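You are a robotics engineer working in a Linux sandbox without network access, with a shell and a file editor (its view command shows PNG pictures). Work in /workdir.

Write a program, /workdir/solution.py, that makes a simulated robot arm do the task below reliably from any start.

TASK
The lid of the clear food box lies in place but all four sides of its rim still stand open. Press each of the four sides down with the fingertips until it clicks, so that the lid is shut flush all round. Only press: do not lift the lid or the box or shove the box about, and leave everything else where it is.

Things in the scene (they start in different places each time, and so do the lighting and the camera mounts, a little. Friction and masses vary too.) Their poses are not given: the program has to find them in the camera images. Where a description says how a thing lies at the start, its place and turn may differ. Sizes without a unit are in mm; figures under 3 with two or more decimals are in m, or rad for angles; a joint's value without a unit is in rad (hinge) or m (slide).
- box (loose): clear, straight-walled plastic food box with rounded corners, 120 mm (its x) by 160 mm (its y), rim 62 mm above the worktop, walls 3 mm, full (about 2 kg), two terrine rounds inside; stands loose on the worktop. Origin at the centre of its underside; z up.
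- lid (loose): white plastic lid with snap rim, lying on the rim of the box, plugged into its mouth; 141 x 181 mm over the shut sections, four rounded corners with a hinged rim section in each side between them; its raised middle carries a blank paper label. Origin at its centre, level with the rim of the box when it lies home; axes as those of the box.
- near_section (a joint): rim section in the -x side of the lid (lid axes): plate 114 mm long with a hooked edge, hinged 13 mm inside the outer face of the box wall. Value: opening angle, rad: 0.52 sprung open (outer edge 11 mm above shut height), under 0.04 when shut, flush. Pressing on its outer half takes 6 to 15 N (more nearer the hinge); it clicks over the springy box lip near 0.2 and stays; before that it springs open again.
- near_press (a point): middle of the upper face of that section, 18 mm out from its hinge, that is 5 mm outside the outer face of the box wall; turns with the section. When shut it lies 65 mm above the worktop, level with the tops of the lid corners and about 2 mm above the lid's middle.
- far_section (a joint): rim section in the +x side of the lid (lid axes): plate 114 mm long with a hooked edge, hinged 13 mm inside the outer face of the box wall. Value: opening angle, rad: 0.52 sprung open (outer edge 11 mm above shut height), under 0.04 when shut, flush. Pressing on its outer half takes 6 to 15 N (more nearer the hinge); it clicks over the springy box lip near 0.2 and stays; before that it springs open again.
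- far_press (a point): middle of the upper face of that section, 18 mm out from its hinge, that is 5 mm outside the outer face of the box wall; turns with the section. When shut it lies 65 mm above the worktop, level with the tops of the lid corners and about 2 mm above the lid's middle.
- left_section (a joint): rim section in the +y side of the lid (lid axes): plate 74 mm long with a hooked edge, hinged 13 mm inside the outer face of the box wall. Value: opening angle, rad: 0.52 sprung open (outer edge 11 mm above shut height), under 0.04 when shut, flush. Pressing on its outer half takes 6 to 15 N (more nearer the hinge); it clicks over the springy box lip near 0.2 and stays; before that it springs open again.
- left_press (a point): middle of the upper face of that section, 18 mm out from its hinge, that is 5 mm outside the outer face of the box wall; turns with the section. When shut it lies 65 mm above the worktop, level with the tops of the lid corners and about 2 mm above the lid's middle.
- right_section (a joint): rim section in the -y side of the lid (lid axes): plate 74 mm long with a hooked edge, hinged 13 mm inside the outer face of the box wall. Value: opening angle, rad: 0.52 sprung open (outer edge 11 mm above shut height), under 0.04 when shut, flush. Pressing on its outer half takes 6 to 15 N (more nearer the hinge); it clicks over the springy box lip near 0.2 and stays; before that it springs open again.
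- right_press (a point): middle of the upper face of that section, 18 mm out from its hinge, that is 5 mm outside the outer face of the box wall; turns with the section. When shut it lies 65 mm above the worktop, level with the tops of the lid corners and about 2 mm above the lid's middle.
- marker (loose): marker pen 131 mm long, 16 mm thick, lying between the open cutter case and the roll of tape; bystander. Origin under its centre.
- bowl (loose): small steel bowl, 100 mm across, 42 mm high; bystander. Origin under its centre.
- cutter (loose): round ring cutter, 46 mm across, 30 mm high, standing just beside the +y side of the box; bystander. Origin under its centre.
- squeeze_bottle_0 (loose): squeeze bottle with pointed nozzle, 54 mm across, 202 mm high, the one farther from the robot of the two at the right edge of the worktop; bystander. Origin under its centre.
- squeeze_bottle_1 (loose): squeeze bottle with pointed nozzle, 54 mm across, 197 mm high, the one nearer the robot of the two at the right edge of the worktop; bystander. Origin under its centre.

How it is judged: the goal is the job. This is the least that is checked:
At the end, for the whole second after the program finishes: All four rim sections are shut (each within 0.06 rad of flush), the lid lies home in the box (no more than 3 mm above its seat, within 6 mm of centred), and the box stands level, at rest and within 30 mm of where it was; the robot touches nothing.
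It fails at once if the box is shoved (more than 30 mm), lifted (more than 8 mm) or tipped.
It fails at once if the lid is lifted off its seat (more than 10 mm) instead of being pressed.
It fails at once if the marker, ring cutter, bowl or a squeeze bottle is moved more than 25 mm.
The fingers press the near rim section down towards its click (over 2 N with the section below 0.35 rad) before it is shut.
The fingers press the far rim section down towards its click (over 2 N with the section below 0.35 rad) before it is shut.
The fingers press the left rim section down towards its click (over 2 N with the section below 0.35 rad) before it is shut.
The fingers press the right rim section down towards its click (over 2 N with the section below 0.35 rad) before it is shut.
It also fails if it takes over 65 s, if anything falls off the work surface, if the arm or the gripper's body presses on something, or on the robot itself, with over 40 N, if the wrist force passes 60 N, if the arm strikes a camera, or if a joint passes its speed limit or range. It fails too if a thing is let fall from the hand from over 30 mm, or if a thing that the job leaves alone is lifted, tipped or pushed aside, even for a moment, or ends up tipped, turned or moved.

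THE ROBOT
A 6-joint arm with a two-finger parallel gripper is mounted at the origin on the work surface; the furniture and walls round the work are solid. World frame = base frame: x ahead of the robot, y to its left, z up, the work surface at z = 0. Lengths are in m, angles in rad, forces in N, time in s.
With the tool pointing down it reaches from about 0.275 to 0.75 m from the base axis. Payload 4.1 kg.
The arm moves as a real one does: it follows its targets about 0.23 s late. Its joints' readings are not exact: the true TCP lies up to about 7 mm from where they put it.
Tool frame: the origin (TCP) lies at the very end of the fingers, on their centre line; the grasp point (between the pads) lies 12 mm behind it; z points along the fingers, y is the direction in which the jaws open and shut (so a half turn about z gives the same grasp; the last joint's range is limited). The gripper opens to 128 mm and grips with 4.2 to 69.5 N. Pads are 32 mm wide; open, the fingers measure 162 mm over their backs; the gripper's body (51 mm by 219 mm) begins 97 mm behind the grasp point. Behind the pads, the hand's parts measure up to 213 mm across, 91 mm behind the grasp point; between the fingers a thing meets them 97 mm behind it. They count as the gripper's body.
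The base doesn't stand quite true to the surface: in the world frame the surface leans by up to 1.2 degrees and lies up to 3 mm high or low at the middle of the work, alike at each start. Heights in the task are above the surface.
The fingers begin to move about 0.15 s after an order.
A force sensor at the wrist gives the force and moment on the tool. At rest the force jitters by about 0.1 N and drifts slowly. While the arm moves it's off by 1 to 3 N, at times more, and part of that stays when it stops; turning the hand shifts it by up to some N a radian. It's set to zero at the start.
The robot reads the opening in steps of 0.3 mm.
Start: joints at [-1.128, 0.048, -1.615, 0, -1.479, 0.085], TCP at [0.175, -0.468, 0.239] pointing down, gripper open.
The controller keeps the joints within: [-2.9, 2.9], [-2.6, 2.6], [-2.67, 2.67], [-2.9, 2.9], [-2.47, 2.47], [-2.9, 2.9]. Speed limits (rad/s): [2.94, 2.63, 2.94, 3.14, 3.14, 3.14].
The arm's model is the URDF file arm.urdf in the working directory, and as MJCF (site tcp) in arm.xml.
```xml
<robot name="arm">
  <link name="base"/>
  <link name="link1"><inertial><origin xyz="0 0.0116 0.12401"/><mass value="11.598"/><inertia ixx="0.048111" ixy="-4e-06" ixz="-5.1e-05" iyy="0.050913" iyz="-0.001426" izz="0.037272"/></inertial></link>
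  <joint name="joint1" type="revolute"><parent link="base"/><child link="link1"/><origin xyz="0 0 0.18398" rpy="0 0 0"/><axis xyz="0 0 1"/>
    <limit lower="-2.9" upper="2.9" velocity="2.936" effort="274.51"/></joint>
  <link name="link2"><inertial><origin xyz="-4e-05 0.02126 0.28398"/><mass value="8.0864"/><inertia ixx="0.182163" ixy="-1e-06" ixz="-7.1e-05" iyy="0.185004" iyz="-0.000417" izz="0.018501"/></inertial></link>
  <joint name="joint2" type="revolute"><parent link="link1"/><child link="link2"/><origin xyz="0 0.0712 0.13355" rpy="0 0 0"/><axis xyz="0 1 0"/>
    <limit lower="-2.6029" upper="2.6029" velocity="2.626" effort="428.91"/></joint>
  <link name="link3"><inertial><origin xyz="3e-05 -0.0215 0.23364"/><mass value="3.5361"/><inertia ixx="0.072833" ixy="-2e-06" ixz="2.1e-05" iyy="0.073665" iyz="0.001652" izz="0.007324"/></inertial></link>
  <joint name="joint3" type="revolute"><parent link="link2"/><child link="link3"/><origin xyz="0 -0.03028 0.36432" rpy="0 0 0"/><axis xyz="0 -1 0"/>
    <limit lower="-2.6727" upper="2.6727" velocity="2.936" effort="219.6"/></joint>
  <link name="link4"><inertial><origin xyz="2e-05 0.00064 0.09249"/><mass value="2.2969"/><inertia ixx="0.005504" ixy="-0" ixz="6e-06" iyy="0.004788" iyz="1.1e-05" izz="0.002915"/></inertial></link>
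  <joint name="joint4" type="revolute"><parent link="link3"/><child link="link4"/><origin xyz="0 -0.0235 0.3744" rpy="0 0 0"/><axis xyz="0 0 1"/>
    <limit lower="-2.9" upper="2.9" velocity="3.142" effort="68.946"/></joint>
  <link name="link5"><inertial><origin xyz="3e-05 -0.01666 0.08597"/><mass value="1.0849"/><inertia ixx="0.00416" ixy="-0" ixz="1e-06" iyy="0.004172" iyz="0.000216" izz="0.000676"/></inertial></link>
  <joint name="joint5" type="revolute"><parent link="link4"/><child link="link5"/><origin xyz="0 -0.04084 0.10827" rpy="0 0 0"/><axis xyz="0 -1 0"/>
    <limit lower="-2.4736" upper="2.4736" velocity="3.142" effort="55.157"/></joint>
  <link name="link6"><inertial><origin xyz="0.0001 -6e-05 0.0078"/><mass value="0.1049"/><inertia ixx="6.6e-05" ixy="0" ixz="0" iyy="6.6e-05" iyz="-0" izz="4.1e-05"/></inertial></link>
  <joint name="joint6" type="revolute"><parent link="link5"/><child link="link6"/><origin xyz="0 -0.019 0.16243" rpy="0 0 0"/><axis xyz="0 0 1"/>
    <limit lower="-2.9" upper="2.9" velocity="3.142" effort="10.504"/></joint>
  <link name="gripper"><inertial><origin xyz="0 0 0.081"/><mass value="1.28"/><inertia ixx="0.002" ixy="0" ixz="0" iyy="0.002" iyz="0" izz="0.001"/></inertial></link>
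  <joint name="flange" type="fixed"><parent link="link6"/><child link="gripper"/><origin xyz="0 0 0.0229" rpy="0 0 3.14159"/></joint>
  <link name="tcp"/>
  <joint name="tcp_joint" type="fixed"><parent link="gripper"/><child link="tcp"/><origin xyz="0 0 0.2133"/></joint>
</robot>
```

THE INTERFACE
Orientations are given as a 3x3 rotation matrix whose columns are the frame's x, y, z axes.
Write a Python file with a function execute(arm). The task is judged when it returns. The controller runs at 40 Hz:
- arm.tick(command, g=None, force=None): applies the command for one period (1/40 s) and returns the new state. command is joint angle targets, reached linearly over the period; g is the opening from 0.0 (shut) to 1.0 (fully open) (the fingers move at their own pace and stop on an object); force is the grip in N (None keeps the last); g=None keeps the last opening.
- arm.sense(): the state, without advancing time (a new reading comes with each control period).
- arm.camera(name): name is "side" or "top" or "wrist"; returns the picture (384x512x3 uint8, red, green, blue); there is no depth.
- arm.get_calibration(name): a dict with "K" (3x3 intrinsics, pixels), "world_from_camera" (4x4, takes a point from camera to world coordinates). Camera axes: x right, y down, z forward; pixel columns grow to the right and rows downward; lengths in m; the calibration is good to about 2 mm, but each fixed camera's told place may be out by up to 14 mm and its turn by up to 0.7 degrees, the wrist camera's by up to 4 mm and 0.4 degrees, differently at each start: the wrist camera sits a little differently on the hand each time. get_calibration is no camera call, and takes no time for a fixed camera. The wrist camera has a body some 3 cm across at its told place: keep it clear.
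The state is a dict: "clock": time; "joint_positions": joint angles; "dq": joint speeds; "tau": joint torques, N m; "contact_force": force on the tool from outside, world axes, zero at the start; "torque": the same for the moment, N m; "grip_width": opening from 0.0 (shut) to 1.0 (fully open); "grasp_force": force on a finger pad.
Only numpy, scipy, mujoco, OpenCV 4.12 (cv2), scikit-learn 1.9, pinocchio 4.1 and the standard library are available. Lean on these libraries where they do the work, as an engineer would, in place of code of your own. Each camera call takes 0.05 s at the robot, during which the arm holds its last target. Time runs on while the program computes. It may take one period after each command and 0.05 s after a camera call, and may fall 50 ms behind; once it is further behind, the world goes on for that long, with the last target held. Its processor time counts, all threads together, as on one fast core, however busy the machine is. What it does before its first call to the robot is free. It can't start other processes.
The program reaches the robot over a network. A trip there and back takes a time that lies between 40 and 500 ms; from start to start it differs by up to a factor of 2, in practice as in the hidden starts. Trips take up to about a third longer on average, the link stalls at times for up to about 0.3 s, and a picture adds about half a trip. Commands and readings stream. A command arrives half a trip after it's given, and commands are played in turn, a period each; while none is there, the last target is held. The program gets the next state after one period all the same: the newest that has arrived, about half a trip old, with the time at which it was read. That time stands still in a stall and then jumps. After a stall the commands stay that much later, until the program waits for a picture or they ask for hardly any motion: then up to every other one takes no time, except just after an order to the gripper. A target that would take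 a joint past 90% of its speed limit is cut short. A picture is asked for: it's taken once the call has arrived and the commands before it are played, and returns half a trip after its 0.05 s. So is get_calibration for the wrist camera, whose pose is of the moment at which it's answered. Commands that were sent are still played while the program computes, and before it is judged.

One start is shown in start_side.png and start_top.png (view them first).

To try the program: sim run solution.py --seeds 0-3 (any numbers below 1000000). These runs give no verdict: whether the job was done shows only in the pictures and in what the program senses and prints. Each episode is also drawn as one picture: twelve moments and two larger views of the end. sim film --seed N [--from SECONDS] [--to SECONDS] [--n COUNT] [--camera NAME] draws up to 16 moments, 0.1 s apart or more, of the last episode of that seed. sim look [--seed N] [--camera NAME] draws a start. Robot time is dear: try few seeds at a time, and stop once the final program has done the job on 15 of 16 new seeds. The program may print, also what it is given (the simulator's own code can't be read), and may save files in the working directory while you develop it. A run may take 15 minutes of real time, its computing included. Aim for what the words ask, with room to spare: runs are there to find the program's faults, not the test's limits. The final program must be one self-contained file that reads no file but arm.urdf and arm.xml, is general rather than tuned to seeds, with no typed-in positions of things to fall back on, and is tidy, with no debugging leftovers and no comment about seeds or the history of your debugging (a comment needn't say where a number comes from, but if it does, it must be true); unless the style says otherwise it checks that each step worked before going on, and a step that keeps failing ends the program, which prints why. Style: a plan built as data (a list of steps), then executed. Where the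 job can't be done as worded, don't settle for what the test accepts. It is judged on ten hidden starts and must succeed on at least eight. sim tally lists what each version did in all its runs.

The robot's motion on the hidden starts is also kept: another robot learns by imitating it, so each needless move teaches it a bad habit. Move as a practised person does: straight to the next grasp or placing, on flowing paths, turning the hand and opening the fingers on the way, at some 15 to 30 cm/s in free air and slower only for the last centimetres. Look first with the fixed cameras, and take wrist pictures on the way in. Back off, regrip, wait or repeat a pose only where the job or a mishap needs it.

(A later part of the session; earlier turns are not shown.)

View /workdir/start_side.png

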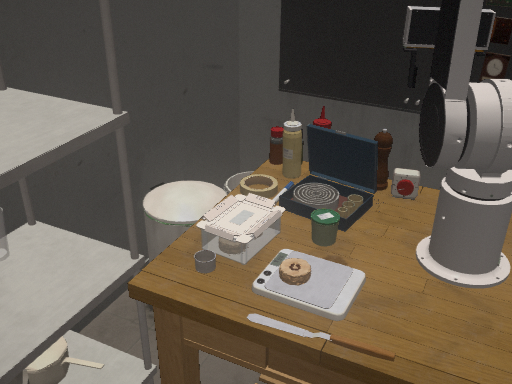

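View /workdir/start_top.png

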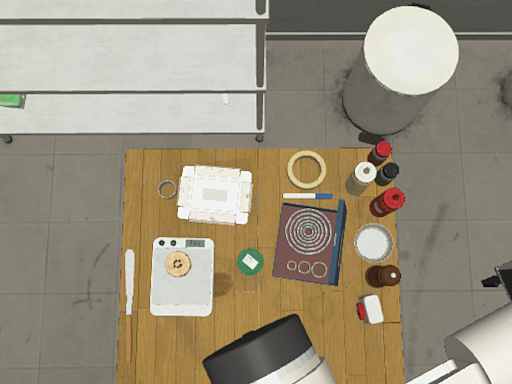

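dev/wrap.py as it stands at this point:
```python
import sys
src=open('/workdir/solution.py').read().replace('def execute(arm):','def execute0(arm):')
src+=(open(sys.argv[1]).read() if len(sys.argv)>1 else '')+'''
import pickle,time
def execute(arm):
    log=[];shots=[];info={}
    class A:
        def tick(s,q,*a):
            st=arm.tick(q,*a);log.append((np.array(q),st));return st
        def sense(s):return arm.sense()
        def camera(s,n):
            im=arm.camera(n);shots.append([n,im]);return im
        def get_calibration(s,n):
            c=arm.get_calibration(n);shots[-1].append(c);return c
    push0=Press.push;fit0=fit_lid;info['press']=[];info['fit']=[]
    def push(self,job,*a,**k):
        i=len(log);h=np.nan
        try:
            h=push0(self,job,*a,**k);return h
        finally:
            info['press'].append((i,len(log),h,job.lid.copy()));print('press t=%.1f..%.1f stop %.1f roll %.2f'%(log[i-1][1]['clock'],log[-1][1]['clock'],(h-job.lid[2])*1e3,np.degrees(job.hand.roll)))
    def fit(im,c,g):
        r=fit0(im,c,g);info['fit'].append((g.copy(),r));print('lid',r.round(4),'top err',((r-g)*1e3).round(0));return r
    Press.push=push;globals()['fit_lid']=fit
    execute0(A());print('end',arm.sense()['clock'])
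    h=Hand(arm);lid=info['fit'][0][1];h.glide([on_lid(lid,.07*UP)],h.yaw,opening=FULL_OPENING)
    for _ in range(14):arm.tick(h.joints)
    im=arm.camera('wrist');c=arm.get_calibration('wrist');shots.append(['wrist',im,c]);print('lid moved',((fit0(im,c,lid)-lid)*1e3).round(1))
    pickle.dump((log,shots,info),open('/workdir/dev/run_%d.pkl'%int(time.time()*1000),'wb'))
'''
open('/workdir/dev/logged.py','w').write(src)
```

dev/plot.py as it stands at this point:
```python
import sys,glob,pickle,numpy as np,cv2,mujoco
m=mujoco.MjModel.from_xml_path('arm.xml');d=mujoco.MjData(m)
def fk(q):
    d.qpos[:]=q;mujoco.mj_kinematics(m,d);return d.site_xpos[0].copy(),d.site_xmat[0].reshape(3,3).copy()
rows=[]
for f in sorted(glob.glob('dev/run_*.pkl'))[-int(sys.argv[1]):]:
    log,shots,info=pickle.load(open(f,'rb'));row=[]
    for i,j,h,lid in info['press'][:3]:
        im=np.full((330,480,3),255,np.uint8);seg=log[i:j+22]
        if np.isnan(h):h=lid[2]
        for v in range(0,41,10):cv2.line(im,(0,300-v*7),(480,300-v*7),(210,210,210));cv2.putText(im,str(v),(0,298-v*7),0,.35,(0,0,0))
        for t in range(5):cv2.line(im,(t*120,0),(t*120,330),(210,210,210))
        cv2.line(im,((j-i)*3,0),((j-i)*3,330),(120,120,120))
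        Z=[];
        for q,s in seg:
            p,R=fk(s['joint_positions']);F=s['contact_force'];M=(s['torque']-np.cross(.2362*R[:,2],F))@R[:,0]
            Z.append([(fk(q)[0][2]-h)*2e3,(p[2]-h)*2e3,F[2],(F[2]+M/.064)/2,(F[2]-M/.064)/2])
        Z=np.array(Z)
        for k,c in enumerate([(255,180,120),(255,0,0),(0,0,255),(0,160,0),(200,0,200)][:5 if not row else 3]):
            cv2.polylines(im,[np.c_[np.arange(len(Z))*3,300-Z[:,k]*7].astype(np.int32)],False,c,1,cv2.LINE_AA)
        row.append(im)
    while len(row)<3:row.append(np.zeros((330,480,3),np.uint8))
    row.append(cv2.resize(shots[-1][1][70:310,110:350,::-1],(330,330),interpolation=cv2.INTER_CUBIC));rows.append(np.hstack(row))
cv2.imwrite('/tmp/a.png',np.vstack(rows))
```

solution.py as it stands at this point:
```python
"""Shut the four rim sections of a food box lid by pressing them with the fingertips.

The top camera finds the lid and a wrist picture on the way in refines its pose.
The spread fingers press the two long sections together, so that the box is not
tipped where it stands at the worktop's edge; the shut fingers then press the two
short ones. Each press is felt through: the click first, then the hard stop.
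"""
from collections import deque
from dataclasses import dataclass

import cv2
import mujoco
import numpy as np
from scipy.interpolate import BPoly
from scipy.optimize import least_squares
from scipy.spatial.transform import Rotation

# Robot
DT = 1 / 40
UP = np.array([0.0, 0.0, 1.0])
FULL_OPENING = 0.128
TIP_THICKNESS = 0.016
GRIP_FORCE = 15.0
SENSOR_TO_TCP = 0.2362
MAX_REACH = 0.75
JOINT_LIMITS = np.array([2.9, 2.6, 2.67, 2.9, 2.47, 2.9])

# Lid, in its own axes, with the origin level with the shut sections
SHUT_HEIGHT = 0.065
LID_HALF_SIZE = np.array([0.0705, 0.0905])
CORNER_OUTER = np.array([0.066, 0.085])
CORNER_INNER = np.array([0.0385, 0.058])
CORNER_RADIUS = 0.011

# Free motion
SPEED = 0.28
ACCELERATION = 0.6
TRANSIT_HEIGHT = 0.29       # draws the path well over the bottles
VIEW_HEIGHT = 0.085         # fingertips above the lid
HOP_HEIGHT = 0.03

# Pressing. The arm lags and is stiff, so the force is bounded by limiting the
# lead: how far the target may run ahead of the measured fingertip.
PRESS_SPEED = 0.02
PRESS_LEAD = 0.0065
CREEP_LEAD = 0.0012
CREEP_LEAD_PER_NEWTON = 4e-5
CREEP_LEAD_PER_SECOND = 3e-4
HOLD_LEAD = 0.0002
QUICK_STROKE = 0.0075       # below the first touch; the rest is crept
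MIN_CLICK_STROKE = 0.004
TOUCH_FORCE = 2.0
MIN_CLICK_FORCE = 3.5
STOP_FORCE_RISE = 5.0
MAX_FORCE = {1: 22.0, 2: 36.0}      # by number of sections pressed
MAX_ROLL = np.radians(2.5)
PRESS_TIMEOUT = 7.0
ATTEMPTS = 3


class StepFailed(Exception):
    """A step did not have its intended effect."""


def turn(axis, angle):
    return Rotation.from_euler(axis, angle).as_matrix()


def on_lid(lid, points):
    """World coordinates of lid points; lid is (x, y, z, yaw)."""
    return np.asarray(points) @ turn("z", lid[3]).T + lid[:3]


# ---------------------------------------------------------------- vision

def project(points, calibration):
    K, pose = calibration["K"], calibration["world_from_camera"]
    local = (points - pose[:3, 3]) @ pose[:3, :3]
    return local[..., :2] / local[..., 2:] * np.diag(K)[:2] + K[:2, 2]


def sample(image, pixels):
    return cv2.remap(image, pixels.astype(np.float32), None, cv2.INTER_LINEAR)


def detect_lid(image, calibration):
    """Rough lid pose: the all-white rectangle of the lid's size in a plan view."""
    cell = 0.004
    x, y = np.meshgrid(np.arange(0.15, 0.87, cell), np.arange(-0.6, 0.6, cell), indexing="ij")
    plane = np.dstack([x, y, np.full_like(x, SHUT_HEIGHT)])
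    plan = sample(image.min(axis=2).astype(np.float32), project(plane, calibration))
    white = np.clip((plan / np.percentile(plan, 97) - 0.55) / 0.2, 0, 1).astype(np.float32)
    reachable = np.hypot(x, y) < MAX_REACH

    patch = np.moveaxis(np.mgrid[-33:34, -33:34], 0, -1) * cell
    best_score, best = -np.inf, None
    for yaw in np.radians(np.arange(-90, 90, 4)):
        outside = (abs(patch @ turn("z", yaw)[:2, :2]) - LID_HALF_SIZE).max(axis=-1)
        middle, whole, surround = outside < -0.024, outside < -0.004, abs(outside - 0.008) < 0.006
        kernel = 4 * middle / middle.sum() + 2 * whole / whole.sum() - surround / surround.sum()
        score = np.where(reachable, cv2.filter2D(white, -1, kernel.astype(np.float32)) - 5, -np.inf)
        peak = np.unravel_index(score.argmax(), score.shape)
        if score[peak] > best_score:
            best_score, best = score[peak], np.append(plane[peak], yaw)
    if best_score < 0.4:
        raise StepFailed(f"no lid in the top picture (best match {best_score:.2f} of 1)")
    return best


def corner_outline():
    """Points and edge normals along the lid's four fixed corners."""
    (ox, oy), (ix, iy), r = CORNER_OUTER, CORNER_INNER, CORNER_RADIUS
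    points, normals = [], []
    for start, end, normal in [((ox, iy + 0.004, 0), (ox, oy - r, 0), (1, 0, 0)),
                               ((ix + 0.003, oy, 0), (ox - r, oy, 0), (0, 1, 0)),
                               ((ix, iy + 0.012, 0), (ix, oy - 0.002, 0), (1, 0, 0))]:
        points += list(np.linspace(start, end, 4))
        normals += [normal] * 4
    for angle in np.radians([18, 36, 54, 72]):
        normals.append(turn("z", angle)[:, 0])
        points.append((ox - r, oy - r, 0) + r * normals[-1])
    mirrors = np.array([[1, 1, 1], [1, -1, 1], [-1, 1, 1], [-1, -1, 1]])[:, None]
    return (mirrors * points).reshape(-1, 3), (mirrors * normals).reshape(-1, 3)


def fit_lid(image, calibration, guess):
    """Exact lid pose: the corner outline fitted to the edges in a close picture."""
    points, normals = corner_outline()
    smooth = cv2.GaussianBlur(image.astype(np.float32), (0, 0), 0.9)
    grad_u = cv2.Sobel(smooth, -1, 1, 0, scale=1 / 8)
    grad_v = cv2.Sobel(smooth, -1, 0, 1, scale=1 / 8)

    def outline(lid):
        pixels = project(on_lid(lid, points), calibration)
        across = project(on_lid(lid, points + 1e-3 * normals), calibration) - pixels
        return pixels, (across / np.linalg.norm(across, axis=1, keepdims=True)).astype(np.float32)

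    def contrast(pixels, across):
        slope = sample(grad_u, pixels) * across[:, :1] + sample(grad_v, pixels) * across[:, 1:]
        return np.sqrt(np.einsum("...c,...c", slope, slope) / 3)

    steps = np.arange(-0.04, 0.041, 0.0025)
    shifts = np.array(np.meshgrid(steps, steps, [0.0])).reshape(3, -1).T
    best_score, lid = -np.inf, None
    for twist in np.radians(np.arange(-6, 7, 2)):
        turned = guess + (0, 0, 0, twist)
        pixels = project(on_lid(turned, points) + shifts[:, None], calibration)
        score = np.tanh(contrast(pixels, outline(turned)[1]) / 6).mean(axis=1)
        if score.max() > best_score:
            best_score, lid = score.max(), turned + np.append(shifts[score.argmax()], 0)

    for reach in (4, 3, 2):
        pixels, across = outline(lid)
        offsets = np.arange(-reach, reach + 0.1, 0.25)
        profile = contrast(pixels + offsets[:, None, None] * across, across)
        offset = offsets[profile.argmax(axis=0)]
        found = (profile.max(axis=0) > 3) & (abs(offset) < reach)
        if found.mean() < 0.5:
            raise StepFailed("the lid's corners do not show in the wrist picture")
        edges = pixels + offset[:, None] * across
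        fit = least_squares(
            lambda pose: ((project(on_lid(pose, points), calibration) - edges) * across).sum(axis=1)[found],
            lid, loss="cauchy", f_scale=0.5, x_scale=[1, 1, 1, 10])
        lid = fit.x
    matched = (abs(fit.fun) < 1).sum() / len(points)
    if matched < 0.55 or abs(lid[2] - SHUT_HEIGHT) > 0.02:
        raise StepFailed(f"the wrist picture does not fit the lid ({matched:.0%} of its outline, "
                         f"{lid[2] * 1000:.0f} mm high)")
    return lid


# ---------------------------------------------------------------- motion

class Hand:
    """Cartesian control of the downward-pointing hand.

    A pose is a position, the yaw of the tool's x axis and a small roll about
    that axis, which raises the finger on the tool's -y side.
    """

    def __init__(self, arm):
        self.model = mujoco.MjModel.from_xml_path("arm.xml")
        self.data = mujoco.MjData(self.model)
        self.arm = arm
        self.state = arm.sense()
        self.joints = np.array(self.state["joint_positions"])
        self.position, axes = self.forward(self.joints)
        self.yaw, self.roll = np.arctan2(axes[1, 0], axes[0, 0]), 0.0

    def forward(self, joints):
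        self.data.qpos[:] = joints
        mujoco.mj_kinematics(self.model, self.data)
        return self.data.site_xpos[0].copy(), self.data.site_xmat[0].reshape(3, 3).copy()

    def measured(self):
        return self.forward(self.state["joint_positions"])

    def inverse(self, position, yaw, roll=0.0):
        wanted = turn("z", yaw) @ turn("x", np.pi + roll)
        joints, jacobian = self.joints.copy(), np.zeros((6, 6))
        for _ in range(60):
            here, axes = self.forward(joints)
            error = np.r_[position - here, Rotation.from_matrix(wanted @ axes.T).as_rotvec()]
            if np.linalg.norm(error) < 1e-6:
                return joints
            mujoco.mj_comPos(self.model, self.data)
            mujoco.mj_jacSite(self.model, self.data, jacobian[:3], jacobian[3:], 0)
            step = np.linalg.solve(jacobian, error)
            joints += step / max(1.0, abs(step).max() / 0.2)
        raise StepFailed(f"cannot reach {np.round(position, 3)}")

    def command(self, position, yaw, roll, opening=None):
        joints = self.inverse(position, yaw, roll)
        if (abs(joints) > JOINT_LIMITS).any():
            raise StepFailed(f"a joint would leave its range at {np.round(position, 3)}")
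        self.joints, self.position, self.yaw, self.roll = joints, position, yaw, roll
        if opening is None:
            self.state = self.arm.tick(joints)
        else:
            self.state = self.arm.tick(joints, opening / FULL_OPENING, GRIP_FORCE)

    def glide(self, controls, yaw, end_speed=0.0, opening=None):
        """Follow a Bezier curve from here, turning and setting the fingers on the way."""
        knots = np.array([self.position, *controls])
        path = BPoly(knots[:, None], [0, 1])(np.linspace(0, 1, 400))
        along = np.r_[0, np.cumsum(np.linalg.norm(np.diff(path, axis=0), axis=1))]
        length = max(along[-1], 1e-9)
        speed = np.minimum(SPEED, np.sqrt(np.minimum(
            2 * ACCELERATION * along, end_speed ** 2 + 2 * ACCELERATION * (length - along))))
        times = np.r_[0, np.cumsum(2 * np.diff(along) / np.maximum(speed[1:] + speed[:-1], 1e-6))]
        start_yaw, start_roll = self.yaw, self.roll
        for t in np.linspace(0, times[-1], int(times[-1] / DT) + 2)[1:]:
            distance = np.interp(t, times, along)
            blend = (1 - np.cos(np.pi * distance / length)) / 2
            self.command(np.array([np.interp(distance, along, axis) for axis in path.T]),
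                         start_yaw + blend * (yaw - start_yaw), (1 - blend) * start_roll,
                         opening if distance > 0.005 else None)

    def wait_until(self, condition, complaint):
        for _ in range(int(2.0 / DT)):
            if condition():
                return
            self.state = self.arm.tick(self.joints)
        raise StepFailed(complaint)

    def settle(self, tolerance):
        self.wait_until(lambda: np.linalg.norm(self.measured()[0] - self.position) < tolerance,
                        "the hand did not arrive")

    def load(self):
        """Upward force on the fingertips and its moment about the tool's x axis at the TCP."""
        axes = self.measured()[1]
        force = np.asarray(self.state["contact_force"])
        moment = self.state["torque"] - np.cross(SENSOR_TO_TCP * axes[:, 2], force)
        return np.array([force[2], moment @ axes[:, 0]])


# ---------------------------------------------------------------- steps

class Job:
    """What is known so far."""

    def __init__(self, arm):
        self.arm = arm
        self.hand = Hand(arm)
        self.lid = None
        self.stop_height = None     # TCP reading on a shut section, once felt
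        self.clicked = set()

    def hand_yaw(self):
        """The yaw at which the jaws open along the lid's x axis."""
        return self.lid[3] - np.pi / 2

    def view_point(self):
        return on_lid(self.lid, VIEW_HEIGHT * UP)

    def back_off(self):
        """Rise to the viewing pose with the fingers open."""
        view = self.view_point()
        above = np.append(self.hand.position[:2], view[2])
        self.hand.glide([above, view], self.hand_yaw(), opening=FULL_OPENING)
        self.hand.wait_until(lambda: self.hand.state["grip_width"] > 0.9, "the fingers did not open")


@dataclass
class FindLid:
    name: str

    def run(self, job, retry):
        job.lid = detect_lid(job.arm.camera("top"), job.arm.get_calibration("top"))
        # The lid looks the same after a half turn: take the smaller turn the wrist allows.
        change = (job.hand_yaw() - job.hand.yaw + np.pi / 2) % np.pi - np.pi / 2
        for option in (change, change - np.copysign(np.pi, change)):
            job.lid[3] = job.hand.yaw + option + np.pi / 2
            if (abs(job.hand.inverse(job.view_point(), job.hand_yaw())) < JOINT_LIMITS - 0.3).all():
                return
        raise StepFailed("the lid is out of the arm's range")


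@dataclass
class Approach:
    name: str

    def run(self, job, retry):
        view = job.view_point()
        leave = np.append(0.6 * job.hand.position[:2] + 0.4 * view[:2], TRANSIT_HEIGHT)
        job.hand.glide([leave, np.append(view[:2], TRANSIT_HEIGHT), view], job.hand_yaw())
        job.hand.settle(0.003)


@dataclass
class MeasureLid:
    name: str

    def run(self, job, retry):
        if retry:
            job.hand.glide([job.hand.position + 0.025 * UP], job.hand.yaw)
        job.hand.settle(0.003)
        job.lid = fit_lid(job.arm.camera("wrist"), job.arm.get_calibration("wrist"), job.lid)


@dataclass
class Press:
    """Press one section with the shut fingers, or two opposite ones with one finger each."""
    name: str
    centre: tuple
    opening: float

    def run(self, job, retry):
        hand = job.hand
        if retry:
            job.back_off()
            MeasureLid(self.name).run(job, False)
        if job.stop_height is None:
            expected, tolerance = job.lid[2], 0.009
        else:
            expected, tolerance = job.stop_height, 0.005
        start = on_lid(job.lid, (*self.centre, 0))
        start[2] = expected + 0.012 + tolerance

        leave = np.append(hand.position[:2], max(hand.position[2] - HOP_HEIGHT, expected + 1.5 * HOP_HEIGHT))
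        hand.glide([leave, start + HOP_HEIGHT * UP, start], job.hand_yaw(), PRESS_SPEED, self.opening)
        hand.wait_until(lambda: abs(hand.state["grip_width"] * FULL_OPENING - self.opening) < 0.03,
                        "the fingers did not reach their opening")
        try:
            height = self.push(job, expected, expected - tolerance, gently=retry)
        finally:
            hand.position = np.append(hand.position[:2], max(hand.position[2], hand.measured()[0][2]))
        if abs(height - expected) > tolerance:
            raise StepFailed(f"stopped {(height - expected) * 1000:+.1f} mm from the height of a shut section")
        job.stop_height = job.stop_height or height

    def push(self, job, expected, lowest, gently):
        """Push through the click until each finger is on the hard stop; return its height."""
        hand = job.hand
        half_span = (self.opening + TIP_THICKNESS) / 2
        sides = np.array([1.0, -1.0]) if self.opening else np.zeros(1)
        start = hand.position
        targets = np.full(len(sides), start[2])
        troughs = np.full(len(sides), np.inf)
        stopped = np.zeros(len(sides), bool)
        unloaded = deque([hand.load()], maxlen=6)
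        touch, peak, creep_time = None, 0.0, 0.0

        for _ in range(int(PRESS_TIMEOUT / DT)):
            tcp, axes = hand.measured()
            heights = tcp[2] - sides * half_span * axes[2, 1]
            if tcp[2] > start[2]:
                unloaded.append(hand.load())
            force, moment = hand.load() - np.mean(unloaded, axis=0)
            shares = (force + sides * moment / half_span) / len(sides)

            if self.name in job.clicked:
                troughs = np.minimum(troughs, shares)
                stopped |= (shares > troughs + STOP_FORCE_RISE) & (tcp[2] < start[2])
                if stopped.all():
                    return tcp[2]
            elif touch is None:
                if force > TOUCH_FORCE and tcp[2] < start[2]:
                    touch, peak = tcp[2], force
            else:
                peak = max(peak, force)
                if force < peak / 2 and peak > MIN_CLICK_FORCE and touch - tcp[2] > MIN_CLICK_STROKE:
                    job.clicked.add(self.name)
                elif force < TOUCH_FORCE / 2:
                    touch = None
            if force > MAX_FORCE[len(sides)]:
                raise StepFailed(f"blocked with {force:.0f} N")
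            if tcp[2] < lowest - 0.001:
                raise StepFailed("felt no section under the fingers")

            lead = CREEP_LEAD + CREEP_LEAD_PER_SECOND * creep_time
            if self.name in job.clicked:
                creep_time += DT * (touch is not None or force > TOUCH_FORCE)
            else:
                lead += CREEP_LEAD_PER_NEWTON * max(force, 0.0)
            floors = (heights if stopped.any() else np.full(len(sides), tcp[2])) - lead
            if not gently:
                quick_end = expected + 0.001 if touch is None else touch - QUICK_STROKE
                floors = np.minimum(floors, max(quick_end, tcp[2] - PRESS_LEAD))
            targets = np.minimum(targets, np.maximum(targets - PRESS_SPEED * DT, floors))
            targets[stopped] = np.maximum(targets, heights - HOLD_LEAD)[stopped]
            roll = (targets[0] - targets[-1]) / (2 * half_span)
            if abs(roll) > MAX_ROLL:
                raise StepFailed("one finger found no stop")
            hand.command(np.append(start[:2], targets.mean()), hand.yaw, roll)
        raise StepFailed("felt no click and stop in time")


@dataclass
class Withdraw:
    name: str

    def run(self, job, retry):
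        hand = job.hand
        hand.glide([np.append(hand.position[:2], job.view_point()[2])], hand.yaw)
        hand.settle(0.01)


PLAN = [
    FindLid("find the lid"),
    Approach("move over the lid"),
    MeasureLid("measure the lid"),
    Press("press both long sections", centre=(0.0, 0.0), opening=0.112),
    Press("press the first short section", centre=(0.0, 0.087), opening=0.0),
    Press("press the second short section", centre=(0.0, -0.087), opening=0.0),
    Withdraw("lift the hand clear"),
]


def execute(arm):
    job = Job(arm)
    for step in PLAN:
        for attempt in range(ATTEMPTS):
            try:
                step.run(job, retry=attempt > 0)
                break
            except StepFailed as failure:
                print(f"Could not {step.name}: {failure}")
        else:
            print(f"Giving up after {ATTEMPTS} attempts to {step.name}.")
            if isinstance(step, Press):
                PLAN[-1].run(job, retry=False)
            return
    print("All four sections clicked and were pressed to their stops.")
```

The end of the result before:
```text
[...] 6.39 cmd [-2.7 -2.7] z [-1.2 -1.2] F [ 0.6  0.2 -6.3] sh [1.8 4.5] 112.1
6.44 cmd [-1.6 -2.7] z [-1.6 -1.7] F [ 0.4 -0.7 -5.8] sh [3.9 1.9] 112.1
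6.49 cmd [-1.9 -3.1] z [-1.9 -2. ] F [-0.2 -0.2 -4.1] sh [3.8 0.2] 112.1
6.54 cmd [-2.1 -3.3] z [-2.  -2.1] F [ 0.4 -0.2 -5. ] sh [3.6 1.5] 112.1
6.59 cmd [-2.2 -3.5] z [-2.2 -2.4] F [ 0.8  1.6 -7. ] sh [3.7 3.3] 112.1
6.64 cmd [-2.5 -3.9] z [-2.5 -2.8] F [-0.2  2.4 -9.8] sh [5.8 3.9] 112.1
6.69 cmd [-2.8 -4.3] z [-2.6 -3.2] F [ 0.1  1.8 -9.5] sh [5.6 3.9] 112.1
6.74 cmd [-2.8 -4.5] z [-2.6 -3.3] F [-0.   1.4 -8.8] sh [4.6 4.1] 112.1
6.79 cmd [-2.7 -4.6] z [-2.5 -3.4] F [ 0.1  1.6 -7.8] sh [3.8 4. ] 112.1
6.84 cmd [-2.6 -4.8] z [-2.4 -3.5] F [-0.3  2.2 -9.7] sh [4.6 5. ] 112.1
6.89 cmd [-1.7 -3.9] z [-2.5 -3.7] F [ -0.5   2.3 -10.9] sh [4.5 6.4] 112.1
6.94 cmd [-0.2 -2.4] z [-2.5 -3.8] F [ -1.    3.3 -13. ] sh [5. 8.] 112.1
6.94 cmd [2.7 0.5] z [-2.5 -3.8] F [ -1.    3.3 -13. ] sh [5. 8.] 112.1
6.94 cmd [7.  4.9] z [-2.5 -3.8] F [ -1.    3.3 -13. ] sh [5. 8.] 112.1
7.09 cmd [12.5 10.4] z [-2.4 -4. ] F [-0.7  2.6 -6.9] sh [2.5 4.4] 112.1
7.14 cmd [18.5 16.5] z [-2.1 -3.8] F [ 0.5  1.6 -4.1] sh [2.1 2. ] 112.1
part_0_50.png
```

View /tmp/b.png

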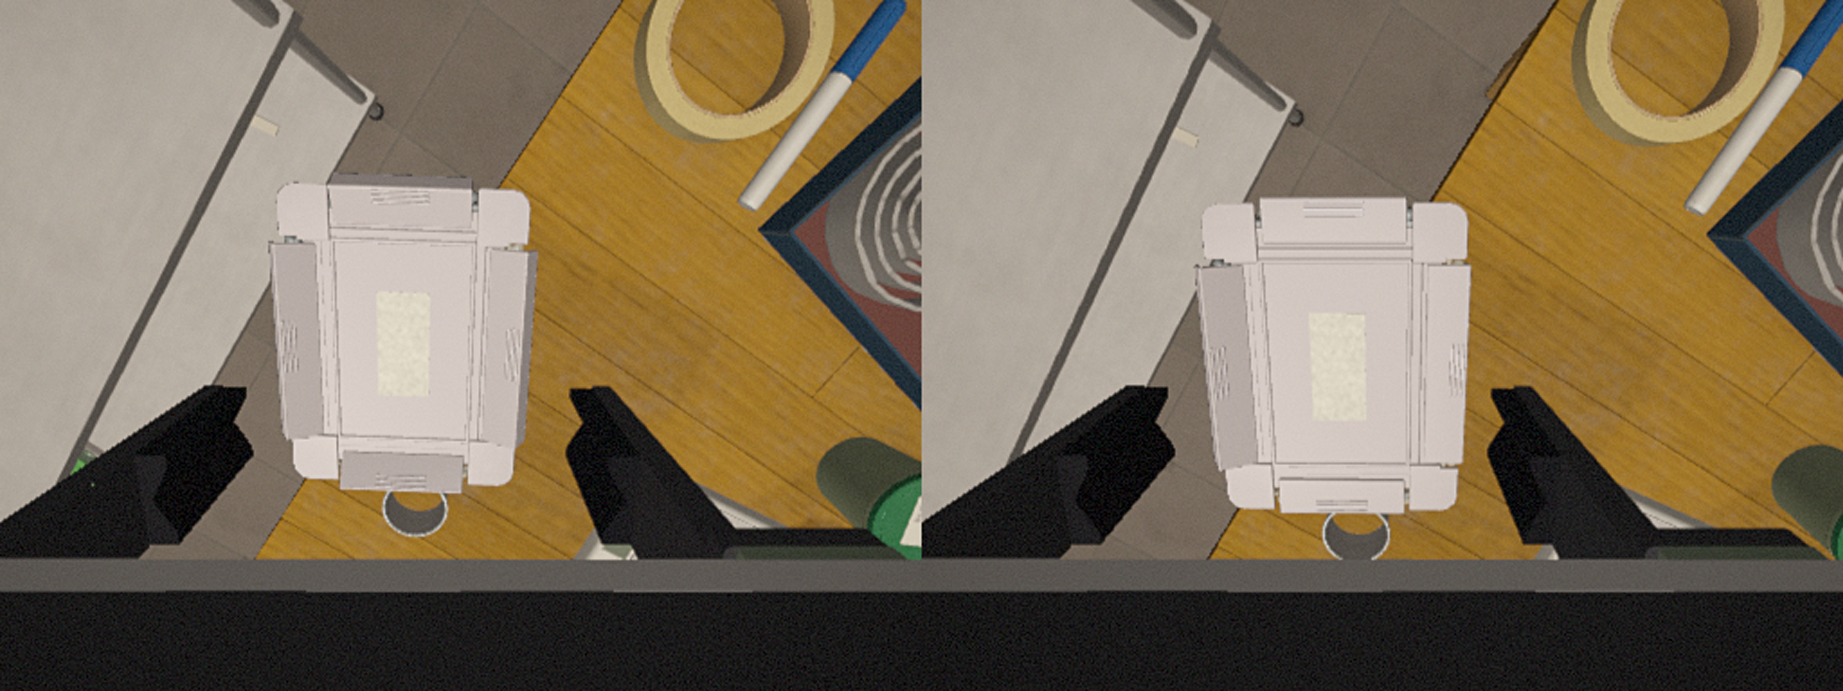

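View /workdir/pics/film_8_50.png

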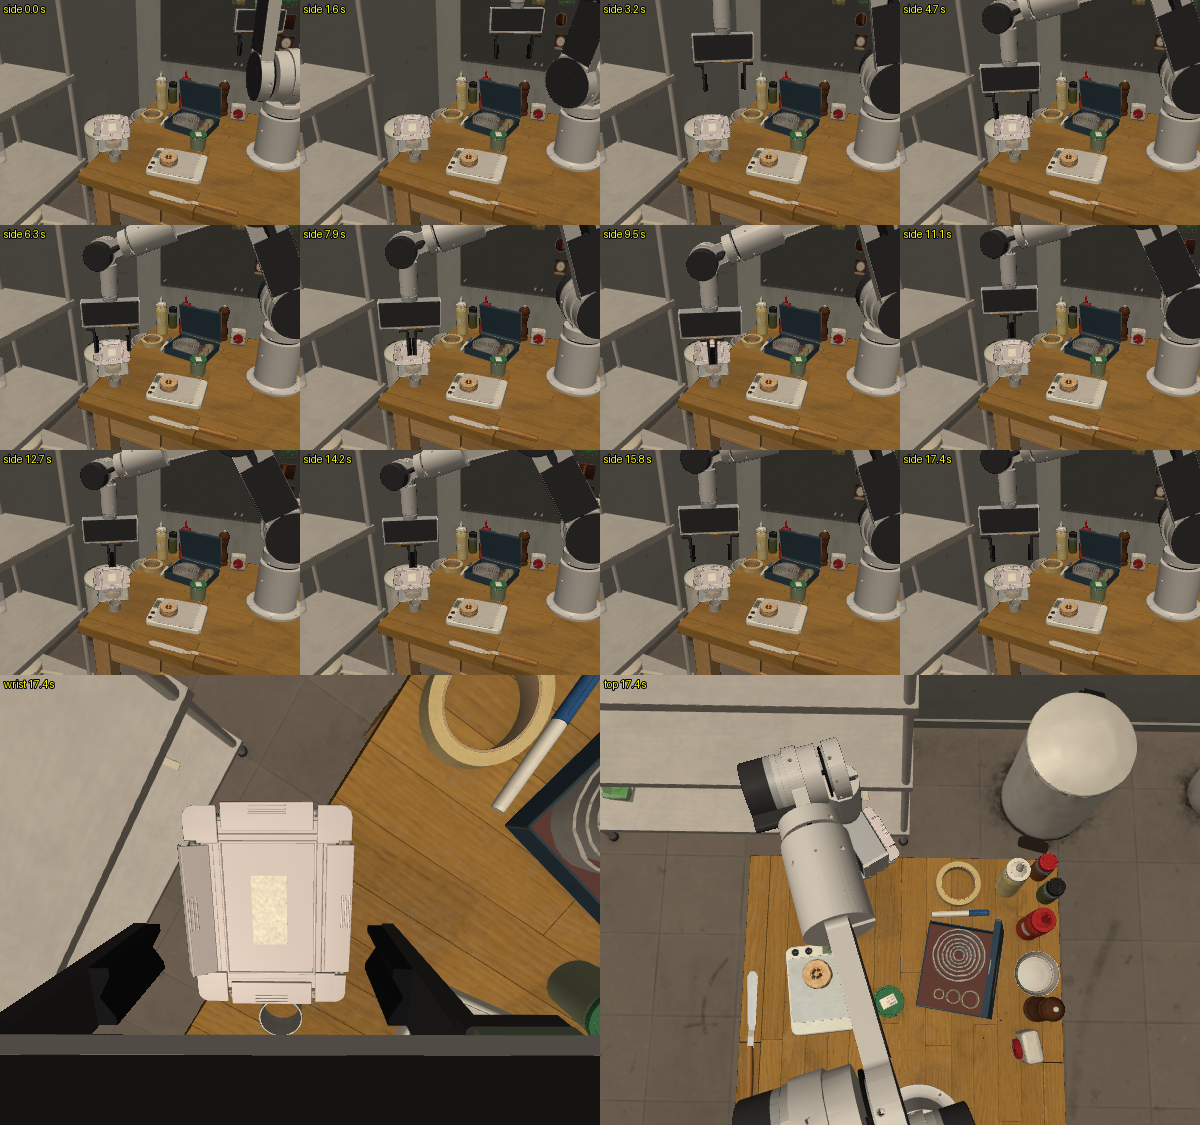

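```bash
cd /workdir; cat > dev/c.py <<'E'
import sys,glob,pickle,numpy as np,cv2
sys.path.insert(0,'.');sys.path.insert(0,'dev')
import solution as S
np.set_printoptions(precision=4,suppress=True)
R=[pickle.load(open(f,'rb')) for f in sorted(glob.glob('dev/run_*.pkl'))]
L,p,sh=pickle.load(open('dev/press_a.pkl','rb'))
H=[pickle.load(open(f,'rb')) for f in sorted(glob.glob('dev/hover_*.pkl'))]
data=[(sh[0][0],sh[0][1],p),(sh[1][0],sh[1][1],p)]+[(r[1][k][1],r[1][k][2],r[2]['fit'][0][1]) for r in R for k in (1,-1)]+[(s[0],s[2],np.array([*o['lid'][:2],.065,o['lid'][2]])) for o in H for s in o['shots'][:2]]
S.CORNER_OUTER=np.array([.0675,.0875]);S.CORNER_INNER=np.array([.0395,.0595]);S.CORNER_RADIUS=.0115
for im,c,g in data: print(S.fit_lid(im,c,g))
t=[]
for im,c,g in (data[1],data[3]):
    lid=S.fit_lid(im,c,g);b=cv2.resize(im,None,fx=4,fy=4,interpolation=cv2.INTER_CUBIC)
    for P,col in ((S.corner_outline()[0],(255,0,0)),(np.array([[s*.0705,y,0] for s in (1,-1) for y in np.linspace(-.057,.057,9)]+[[x,s*.0905,0] for s in (1,-1) for x in np.linspace(-.037,.037,7)]),(0,0,255))):
        for u in S.project(S.on_lid(lid,P),c): cv2.circle(b,tuple(((u+.5)*4-.5).round().astype(int)),2,col,-1)
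    t.append(b[380:1200,500:1300])
cv2.imwrite('/tmp/a.png',np.hstack(t)[...,::-1])
def bp(c,u,v,z):
    r=c['world_from_camera'][:3,:3]@np.linalg.solve(c['K'],[u,v,1]);p=c['world_from_camera'][:3,3];return p+r*(z-p[2])/r[2]
c=R[1][1][1][2];print('edge',bp(c,620/1.8,2/1.8,-.005),bp(c,260/1.8,556/1.8,-.005))
cal=pickle.load(open(sorted(glob.glob('dev/probe_*.pkl'))[0],'rb'))['top_cal']
out=[]
for s in range(100):
    im=cv2.imread(f'dev/top/{s}.png');l=S.detect_lid(im,cal);h=cv2.cvtColor(im,cv2.COLOR_BGR2HSV);w=(h[...,1]>110)&(h[...,0]>10)&(h[...,0]<30)
    e=np.median([bp(cal,u,120+np.argmax(w[120:,u]),0)[0] for u in range(150,360,3)]);out.append((round((e-l[0])*1e3),s,round(np.degrees(l[3]))))
print(sorted(out)[:30]);print(sorted(out,key=lambda r:r[2])[:4],sorted(out)[-3:])
E
python3 dev/c.py
```

View /tmp/a.png

```text
[ 0.476   0.1303  0.058  -0.6203]
[ 0.4777  0.1314  0.0597 -0.6226]
[ 0.5674  0.1819  0.0575 -0.0761]
[ 0.5688  0.1824  0.0587 -0.0762]
[0.603  0.1525 0.059  0.5583]
[0.6046 0.152  0.0603 0.5563]
[ 0.5674  0.1814  0.059  -0.0766]
[ 0.5677  0.1818  0.0586 -0.0753]
[ 0.4761  0.1303  0.0585 -0.6226]
[ 0.4765  0.1303  0.0586 -0.6194]
edge [ 0.6055 -0.0786 -0.005 ] [ 0.6016  0.3821 -0.005 ]
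[(-4, 50, 34), (8, 99, 14), (26, 42, 18), (27, 14, 22), (29, 43, 14), (30, 60, 42), (31, 26, 18), (33, 6, 6), (33, 86, 6), (34, 75, 26), (35, 96, 10), (37, 46, 26), (39, 33, 2), (39, 53, 22), (39, 88, 6), (41, 2, -6), (41, 98, 6), (42, 70, 6), (43, 74, 6), (45, 9, -10), (45, 79, 14), (46, 84, 10), (48, 13, 6), (50, 40, -22), (52, 15, -6), (53, 39, 2), (55, 25, -2), (55, 37, -14), (55, 91, -6), (56, 18, -18)]
[(125, 11, -38), (126, 87, -34), (124, 89, -34), (105, 7, -30)] [(146, 41, 2), (146, 64, -22), (156, 94, -18)]
```

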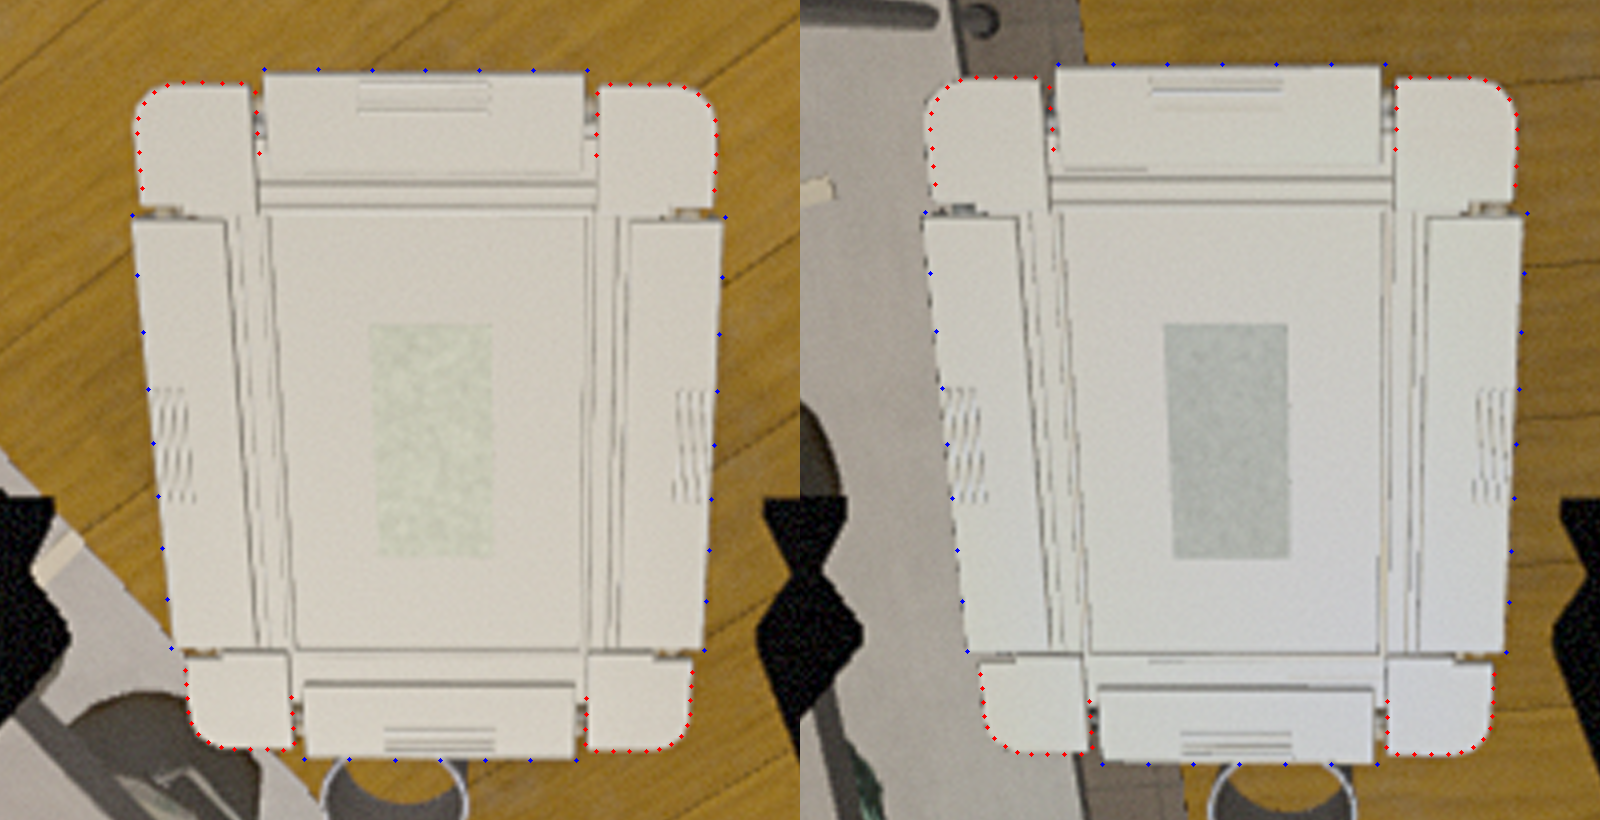

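```bash
cd /workdir; python3 - <<'E'
s=open('solution.py').read()
def rep(a,b):
    global s
    assert s.count(a)==1,a
    s=s.replace(a,b)
rep(s[:s.index('from collections')],'''"""Shut the four rim sections of a food box lid by pressing them with the fingertips.

The top camera finds the lid and a wrist picture on the way in refines its pose.
The box may overhang the worktop's far edge, so the long sections are pressed with
spread fingers: one shuts the nearer section and stays on it, holding the box flat,
while the hand rolls the other down on the farther one. Both fingers then press each
short section. Every press is felt through: the click first, then the hard stop.
"""
''')
rep("TIP_THICKNESS = 0.016\n","")
rep("[0.066, 0.085]","[0.067, 0.087]");rep("[0.0385, 0.058]","[0.0395, 0.0595]")
rep("CORNER_RADIUS = 0.011\n","CORNER_RADIUS = 0.011\nOPEN_RISE = 0.012           # of an open section's outer edge\nEDGE_LEVER = 0.069          # from the centre to where a long section meets the finger\n")
rep("HOP_HEIGHT = 0.03\n","HOP_HEIGHT = 0.025\nSMOOTHING = np.hanning(11)[1:-1] / np.hanning(11).sum()\n")
rep(s[s.index("CREEP_LEAD_PER_NEWTON ="):s.index("PRESS_TIMEOUT =")],'''CREEP_LEAD_PER_NEWTON = 6e-5        # the arm gives about this much
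CREEP_LEAD_PER_SECOND = 3e-4
HOLD_LEAD = 0.0003
ROLL_LEAD = 0.013           # of the first finger over the second
QUICK_STROKE = 0.008        # below the first touch; the rest is crept
MIN_CLICK_STROKE = 0.0065
TOUCH_FORCE = 2.0
MIN_CLICK_FORCE = 3.5
STOP_FORCE_RISE = 5.0
MAX_FORCE = 22.0
SEEN_HEIGHT_TOLERANCE = 0.008
FELT_HEIGHT_TOLERANCE = 0.005
''')
rep('''    def measured(self):
        return self.forward(self.state["joint_positions"])
''','''    def measured(self):
        return self.forward(self.state["joint_positions"])

    def tip_height(self, lever):
        """Measured height of the fingertips' plane at `lever` along the tool's y axis."""
        tcp, axes = self.measured()
        return tcp[2] + lever * axes[2, 1]
''')
rep("def glide(self, controls, yaw, end_speed=0.0, opening=None):","def glide(self, controls, yaw, roll=0.0, end_speed=0.0, opening=None):")
rep('''        start_yaw, start_roll = self.yaw, self.roll
        for t in np.linspace(0, times[-1], int(times[-1] / DT) + 2)[1:]:
            distance = np.interp(t, times, along)
''','''        ticks = np.linspace(0, times[-1], int(times[-1] / DT) + 2)
        distances = np.convolve(np.diff(np.interp(ticks, times, along)), SMOOTHING).cumsum()
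        if end_speed:
            distances = np.r_[distances[distances < length - end_speed * DT], length]
        start_yaw, start_roll = self.yaw, self.roll
        for distance in distances:
''')
rep("start_yaw + blend * (yaw - start_yaw), (1 - blend) * start_roll,","start_yaw + blend * (yaw - start_yaw), start_roll + blend * (roll - start_roll),")
rep("self.stop_height = None     # TCP reading on a shut section, once felt\n        self.clicked = set()","self.stop_height = None     # fingertip reading on the shut sections, once felt\n        self.clicked = set()\n        self.unloaded = None        # recent force sensor readings in free air")
rep(s[s.index("    def back_off"):s.index("@dataclass\nclass FindLid")],'''    def measure_lid(self):
        self.hand.settle(0.003)
        self.lid = fit_lid(self.arm.camera("wrist"), self.arm.get_calibration("wrist"), self.lid)

    def look_again(self):
        """Rise to the viewing pose with the fingers open and measure the lid anew."""
        hand, view = self.hand, self.view_point()
        hand.glide([np.append(hand.position[:2], view[2]), view], self.hand_yaw(), opening=FULL_OPENING)
        hand.wait_until(lambda: hand.state["grip_width"] > 0.9, "the fingers did not open")
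        self.measure_lid()

    def poise(self, place, height, opening, roll=0.0):
        """Arc over to a place on the lid and arrive at `height`, going down at pressing speed."""
        hand = self.hand
        goal = np.append(on_lid(self.lid, (*place, 0))[:2], height)
        leave = np.append(hand.position[:2], height + HOP_HEIGHT)
        hand.glide([leave, goal + HOP_HEIGHT * UP, goal], self.hand_yaw(), roll, PRESS_SPEED, opening)
        hand.wait_until(lambda: abs(hand.state["grip_width"] * FULL_OPENING - opening) < 0.008,
                        "the fingers did not reach their opening")
        self.unloaded = deque([hand.load()], maxlen=6)

    def stroke(self, section, expected, tolerance, gently, lever=0.0, pivot=False):
        """Press a section through its click onto the hard stop and return the stop's height.

        `lever` is the working fingertip's place along the tool's y axis. With `pivot`
        the opposite fingertip stays where it is and the hand rolls about it.
        """
        hand = self.hand
        start = target = hand.position[2] - lever * np.sin(hand.roll)
        held = hand.position[2] + lever * np.sin(hand.roll)

        def move_tip(tip):
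            roll = np.arcsin((held - tip) / (2 * lever)) if pivot else hand.roll
            hand.command(np.append(hand.position[:2], tip + lever * np.sin(roll)), hand.yaw, roll)

        touch, peak, trough, creep_time = None, 0.0, np.inf, 0.0
        for _ in range(int(PRESS_TIMEOUT / DT)):
            height = hand.tip_height(lever)
            in_free_air = height > start and not pivot
            if in_free_air:
                self.unloaded.append(hand.load())
            total, moment = hand.load() - np.mean(self.unloaded, axis=0)
            force = (total - moment / lever) / 2 if pivot else total

            trough = min(trough, force)
            if section in self.clicked:
                if force > trough + STOP_FORCE_RISE and not in_free_air:
                    break
                creep_time += DT * (touch is not None or force > TOUCH_FORCE)
            elif touch is None and (in_free_air or force < TOUCH_FORCE):
                peak = 0.0
            elif force > peak:
                touch, peak, trough = touch or height, force, force
            elif peak < MIN_CLICK_FORCE:
                touch = None if force < TOUCH_FORCE / 2 else touch
            elif force < peak / 2 and touch - height > MIN_CLICK_STROKE:
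                self.clicked.add(section)
            if force > MAX_FORCE or total > 2 * MAX_FORCE:
                move_tip(max(target, height))
                raise StepFailed(f"blocked with {total:.0f} N on the {section} section")
            if height < expected - tolerance:
                raise StepFailed(f"felt no stop on the {section} section")

            drag = max(trough, 0.0) + max(total - force, 0.0)
            floor = height - CREEP_LEAD - CREEP_LEAD_PER_NEWTON * drag - CREEP_LEAD_PER_SECOND * creep_time
            if not gently:
                quick_end = expected + 0.001 if touch is None else touch - QUICK_STROKE
                floor = min(floor, max(quick_end, min(height, start) - PRESS_LEAD))
            target = np.clip(floor, target - PRESS_SPEED * DT, target)
            move_tip(target)
        else:
            raise StepFailed(f"felt no click and stop on the {section} section in time")

        move_tip(max(target, height - HOLD_LEAD))
        if height > expected + tolerance:
            self.clicked.discard(section)
            raise StepFailed(f"the {section} section stopped {(height - expected) * 1000:.0f} mm too high")
        return height


''')
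rep('''        job.hand.settle(0.003)
        job.lid = fit_lid(job.arm.camera("wrist"), job.arm.get_calibration("wrist"), job.lid)
''','''        job.measure_lid()
''')
rep(s[s.index("@dataclass\nclass Press"):s.index("@dataclass\nclass Withdraw")],'''@dataclass
class PressLongSections:
    """One finger shuts the nearer section and holds the box there for the farther one."""
    name: str
    opening: float

    def run(self, job, retry):
        if retry:
            job.look_again()
        # The tool's y axis points along the lid's -x axis.
        lever = np.copysign(EDGE_LEVER, turn("z", job.lid[3])[:2, 0] @ job.lid[:2])
        job.poise((0, 0), job.lid[2] + OPEN_RISE + SEEN_HEIGHT_TOLERANCE + ROLL_LEAD / 2,
                  self.opening, roll=np.arcsin(ROLL_LEAD / (2 * lever)))
        near = job.stroke("near", job.lid[2], SEEN_HEIGHT_TOLERANCE, retry, lever)
        far = job.stroke("far", near, FELT_HEIGHT_TOLERANCE, retry, -lever, pivot=True)
        job.stop_height = (near + far) / 2


@dataclass
class PressShortSection:
    """Two fingers, a little apart, so that the one over the worktop can take the load."""
    name: str
    section: str
    place: tuple
    opening: float

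    def run(self, job, retry):
        if retry:
            job.look_again()
        job.poise(self.place, job.stop_height + OPEN_RISE + FELT_HEIGHT_TOLERANCE, self.opening)
        job.stroke(self.section, job.stop_height, FELT_HEIGHT_TOLERANCE, retry)


''')
rep(s[s.index('    Press("press both'):s.index('    Withdraw("lift')],'''    PressLongSections("press the near and far sections", opening=0.112),
    PressShortSection("press the left section", "left", place=(0.0, 0.087), opening=0.034),
    PressShortSection("press the right section", "right", place=(0.0, -0.087), opening=0.034),
''')
rep("isinstance(step, Press)","isinstance(step, (PressLongSections, PressShortSection))")
open('solution.py','w').write(s)

w=open('dev/wrap.py').read()
w=w.replace("push0=Press.push","push0=Job.stroke").replace("def push(self,job,*a,**k)","def push(job,*a,**k)").replace("push0(self,job,","push0(job,").replace("Press.push=push","Job.stroke=push").replace("job.lid.copy()))","job.lid.copy(),a[4] if len(a)>4 else 0.))")
open('dev/wrap.py','w').write(w)
p=open('dev/plot.py').read()
p=p.replace("i,j,h,lid in info['press'][:3]","i,j,h,lid,lev in info['press'][:4]").replace("480","380").replace("<3:","<4:").replace("[(fk(q)[0][2]-h)*2e3,(p[2]-h)*2e3,","[(fk(q)[0][2]+lev*fk(q)[1][2,1]-h)*2e3,(p[2]+lev*R[2,1]-h)*2e3,").replace("5 if not row else 3","5").replace(".064",".069")
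open('dev/plot.py','w').write(p)
E
python3 dev/wrap.py; sim run dev/logged.py --seeds 50; sim run dev/logged.py --seeds 11; python3 dev/plot.py 2
```

View /tmp/a.png

```text
seed 50: ran (18.99 s, 0.07 s of it while the program computed)
  peaks (forces smoothed over 0.04 s; joint_speed as a share of its limit): {'wrist_N': 16.67, 'joint_speed': 0.23}
  printed:
    lid [0.6031 0.1519 0.061  0.5586] top err [ 13.  -0.  -4. -35.]
    press t=4.9..6.8 stop -0.0 roll 5.41
    press t=6.8..9.6 stop -1.8 roll -0.74
    press t=10.6..12.0 stop -0.8 roll 0.00
    press t=13.3..15.2 stop 0.3 roll 0.00
    All four sections clicked and were pressed to their stops.
    end 16.1583
    lid moved [ 0.9 -0.   1.3 -4.8]
seed 50 drawn, picture: /workdir/pics/film_9_50.png
1 run
seed 11: ran (17.93 s, 0.11 s of it while the program computed)
  peaks (forces smoothed over 0.04 s; joint_speed as a share of its limit): {'wrist_N': 16.69, 'joint_speed': 0.42}
  printed:
    lid [ 0.4765  0.1304  0.0597 -0.621 ] top err [ 10.  -2.  -5. -28.]
    press t=4.7..6.5 stop 0.6 roll 5.41
    press t=6.5..8.6 stop 1.8 roll 0.49
    press t=9.6..11.2 stop 0.7 roll 0.00
    press t=12.4..14.2 stop 2.5 roll 0.00
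    All four sections clicked and were pressed to their stops.
    end 15.125
    lid moved [ 3.2 -2.2  0.8 -0. ]
seed 11 drawn, picture: /workdir/pics/film_10_11.png
1 run
```

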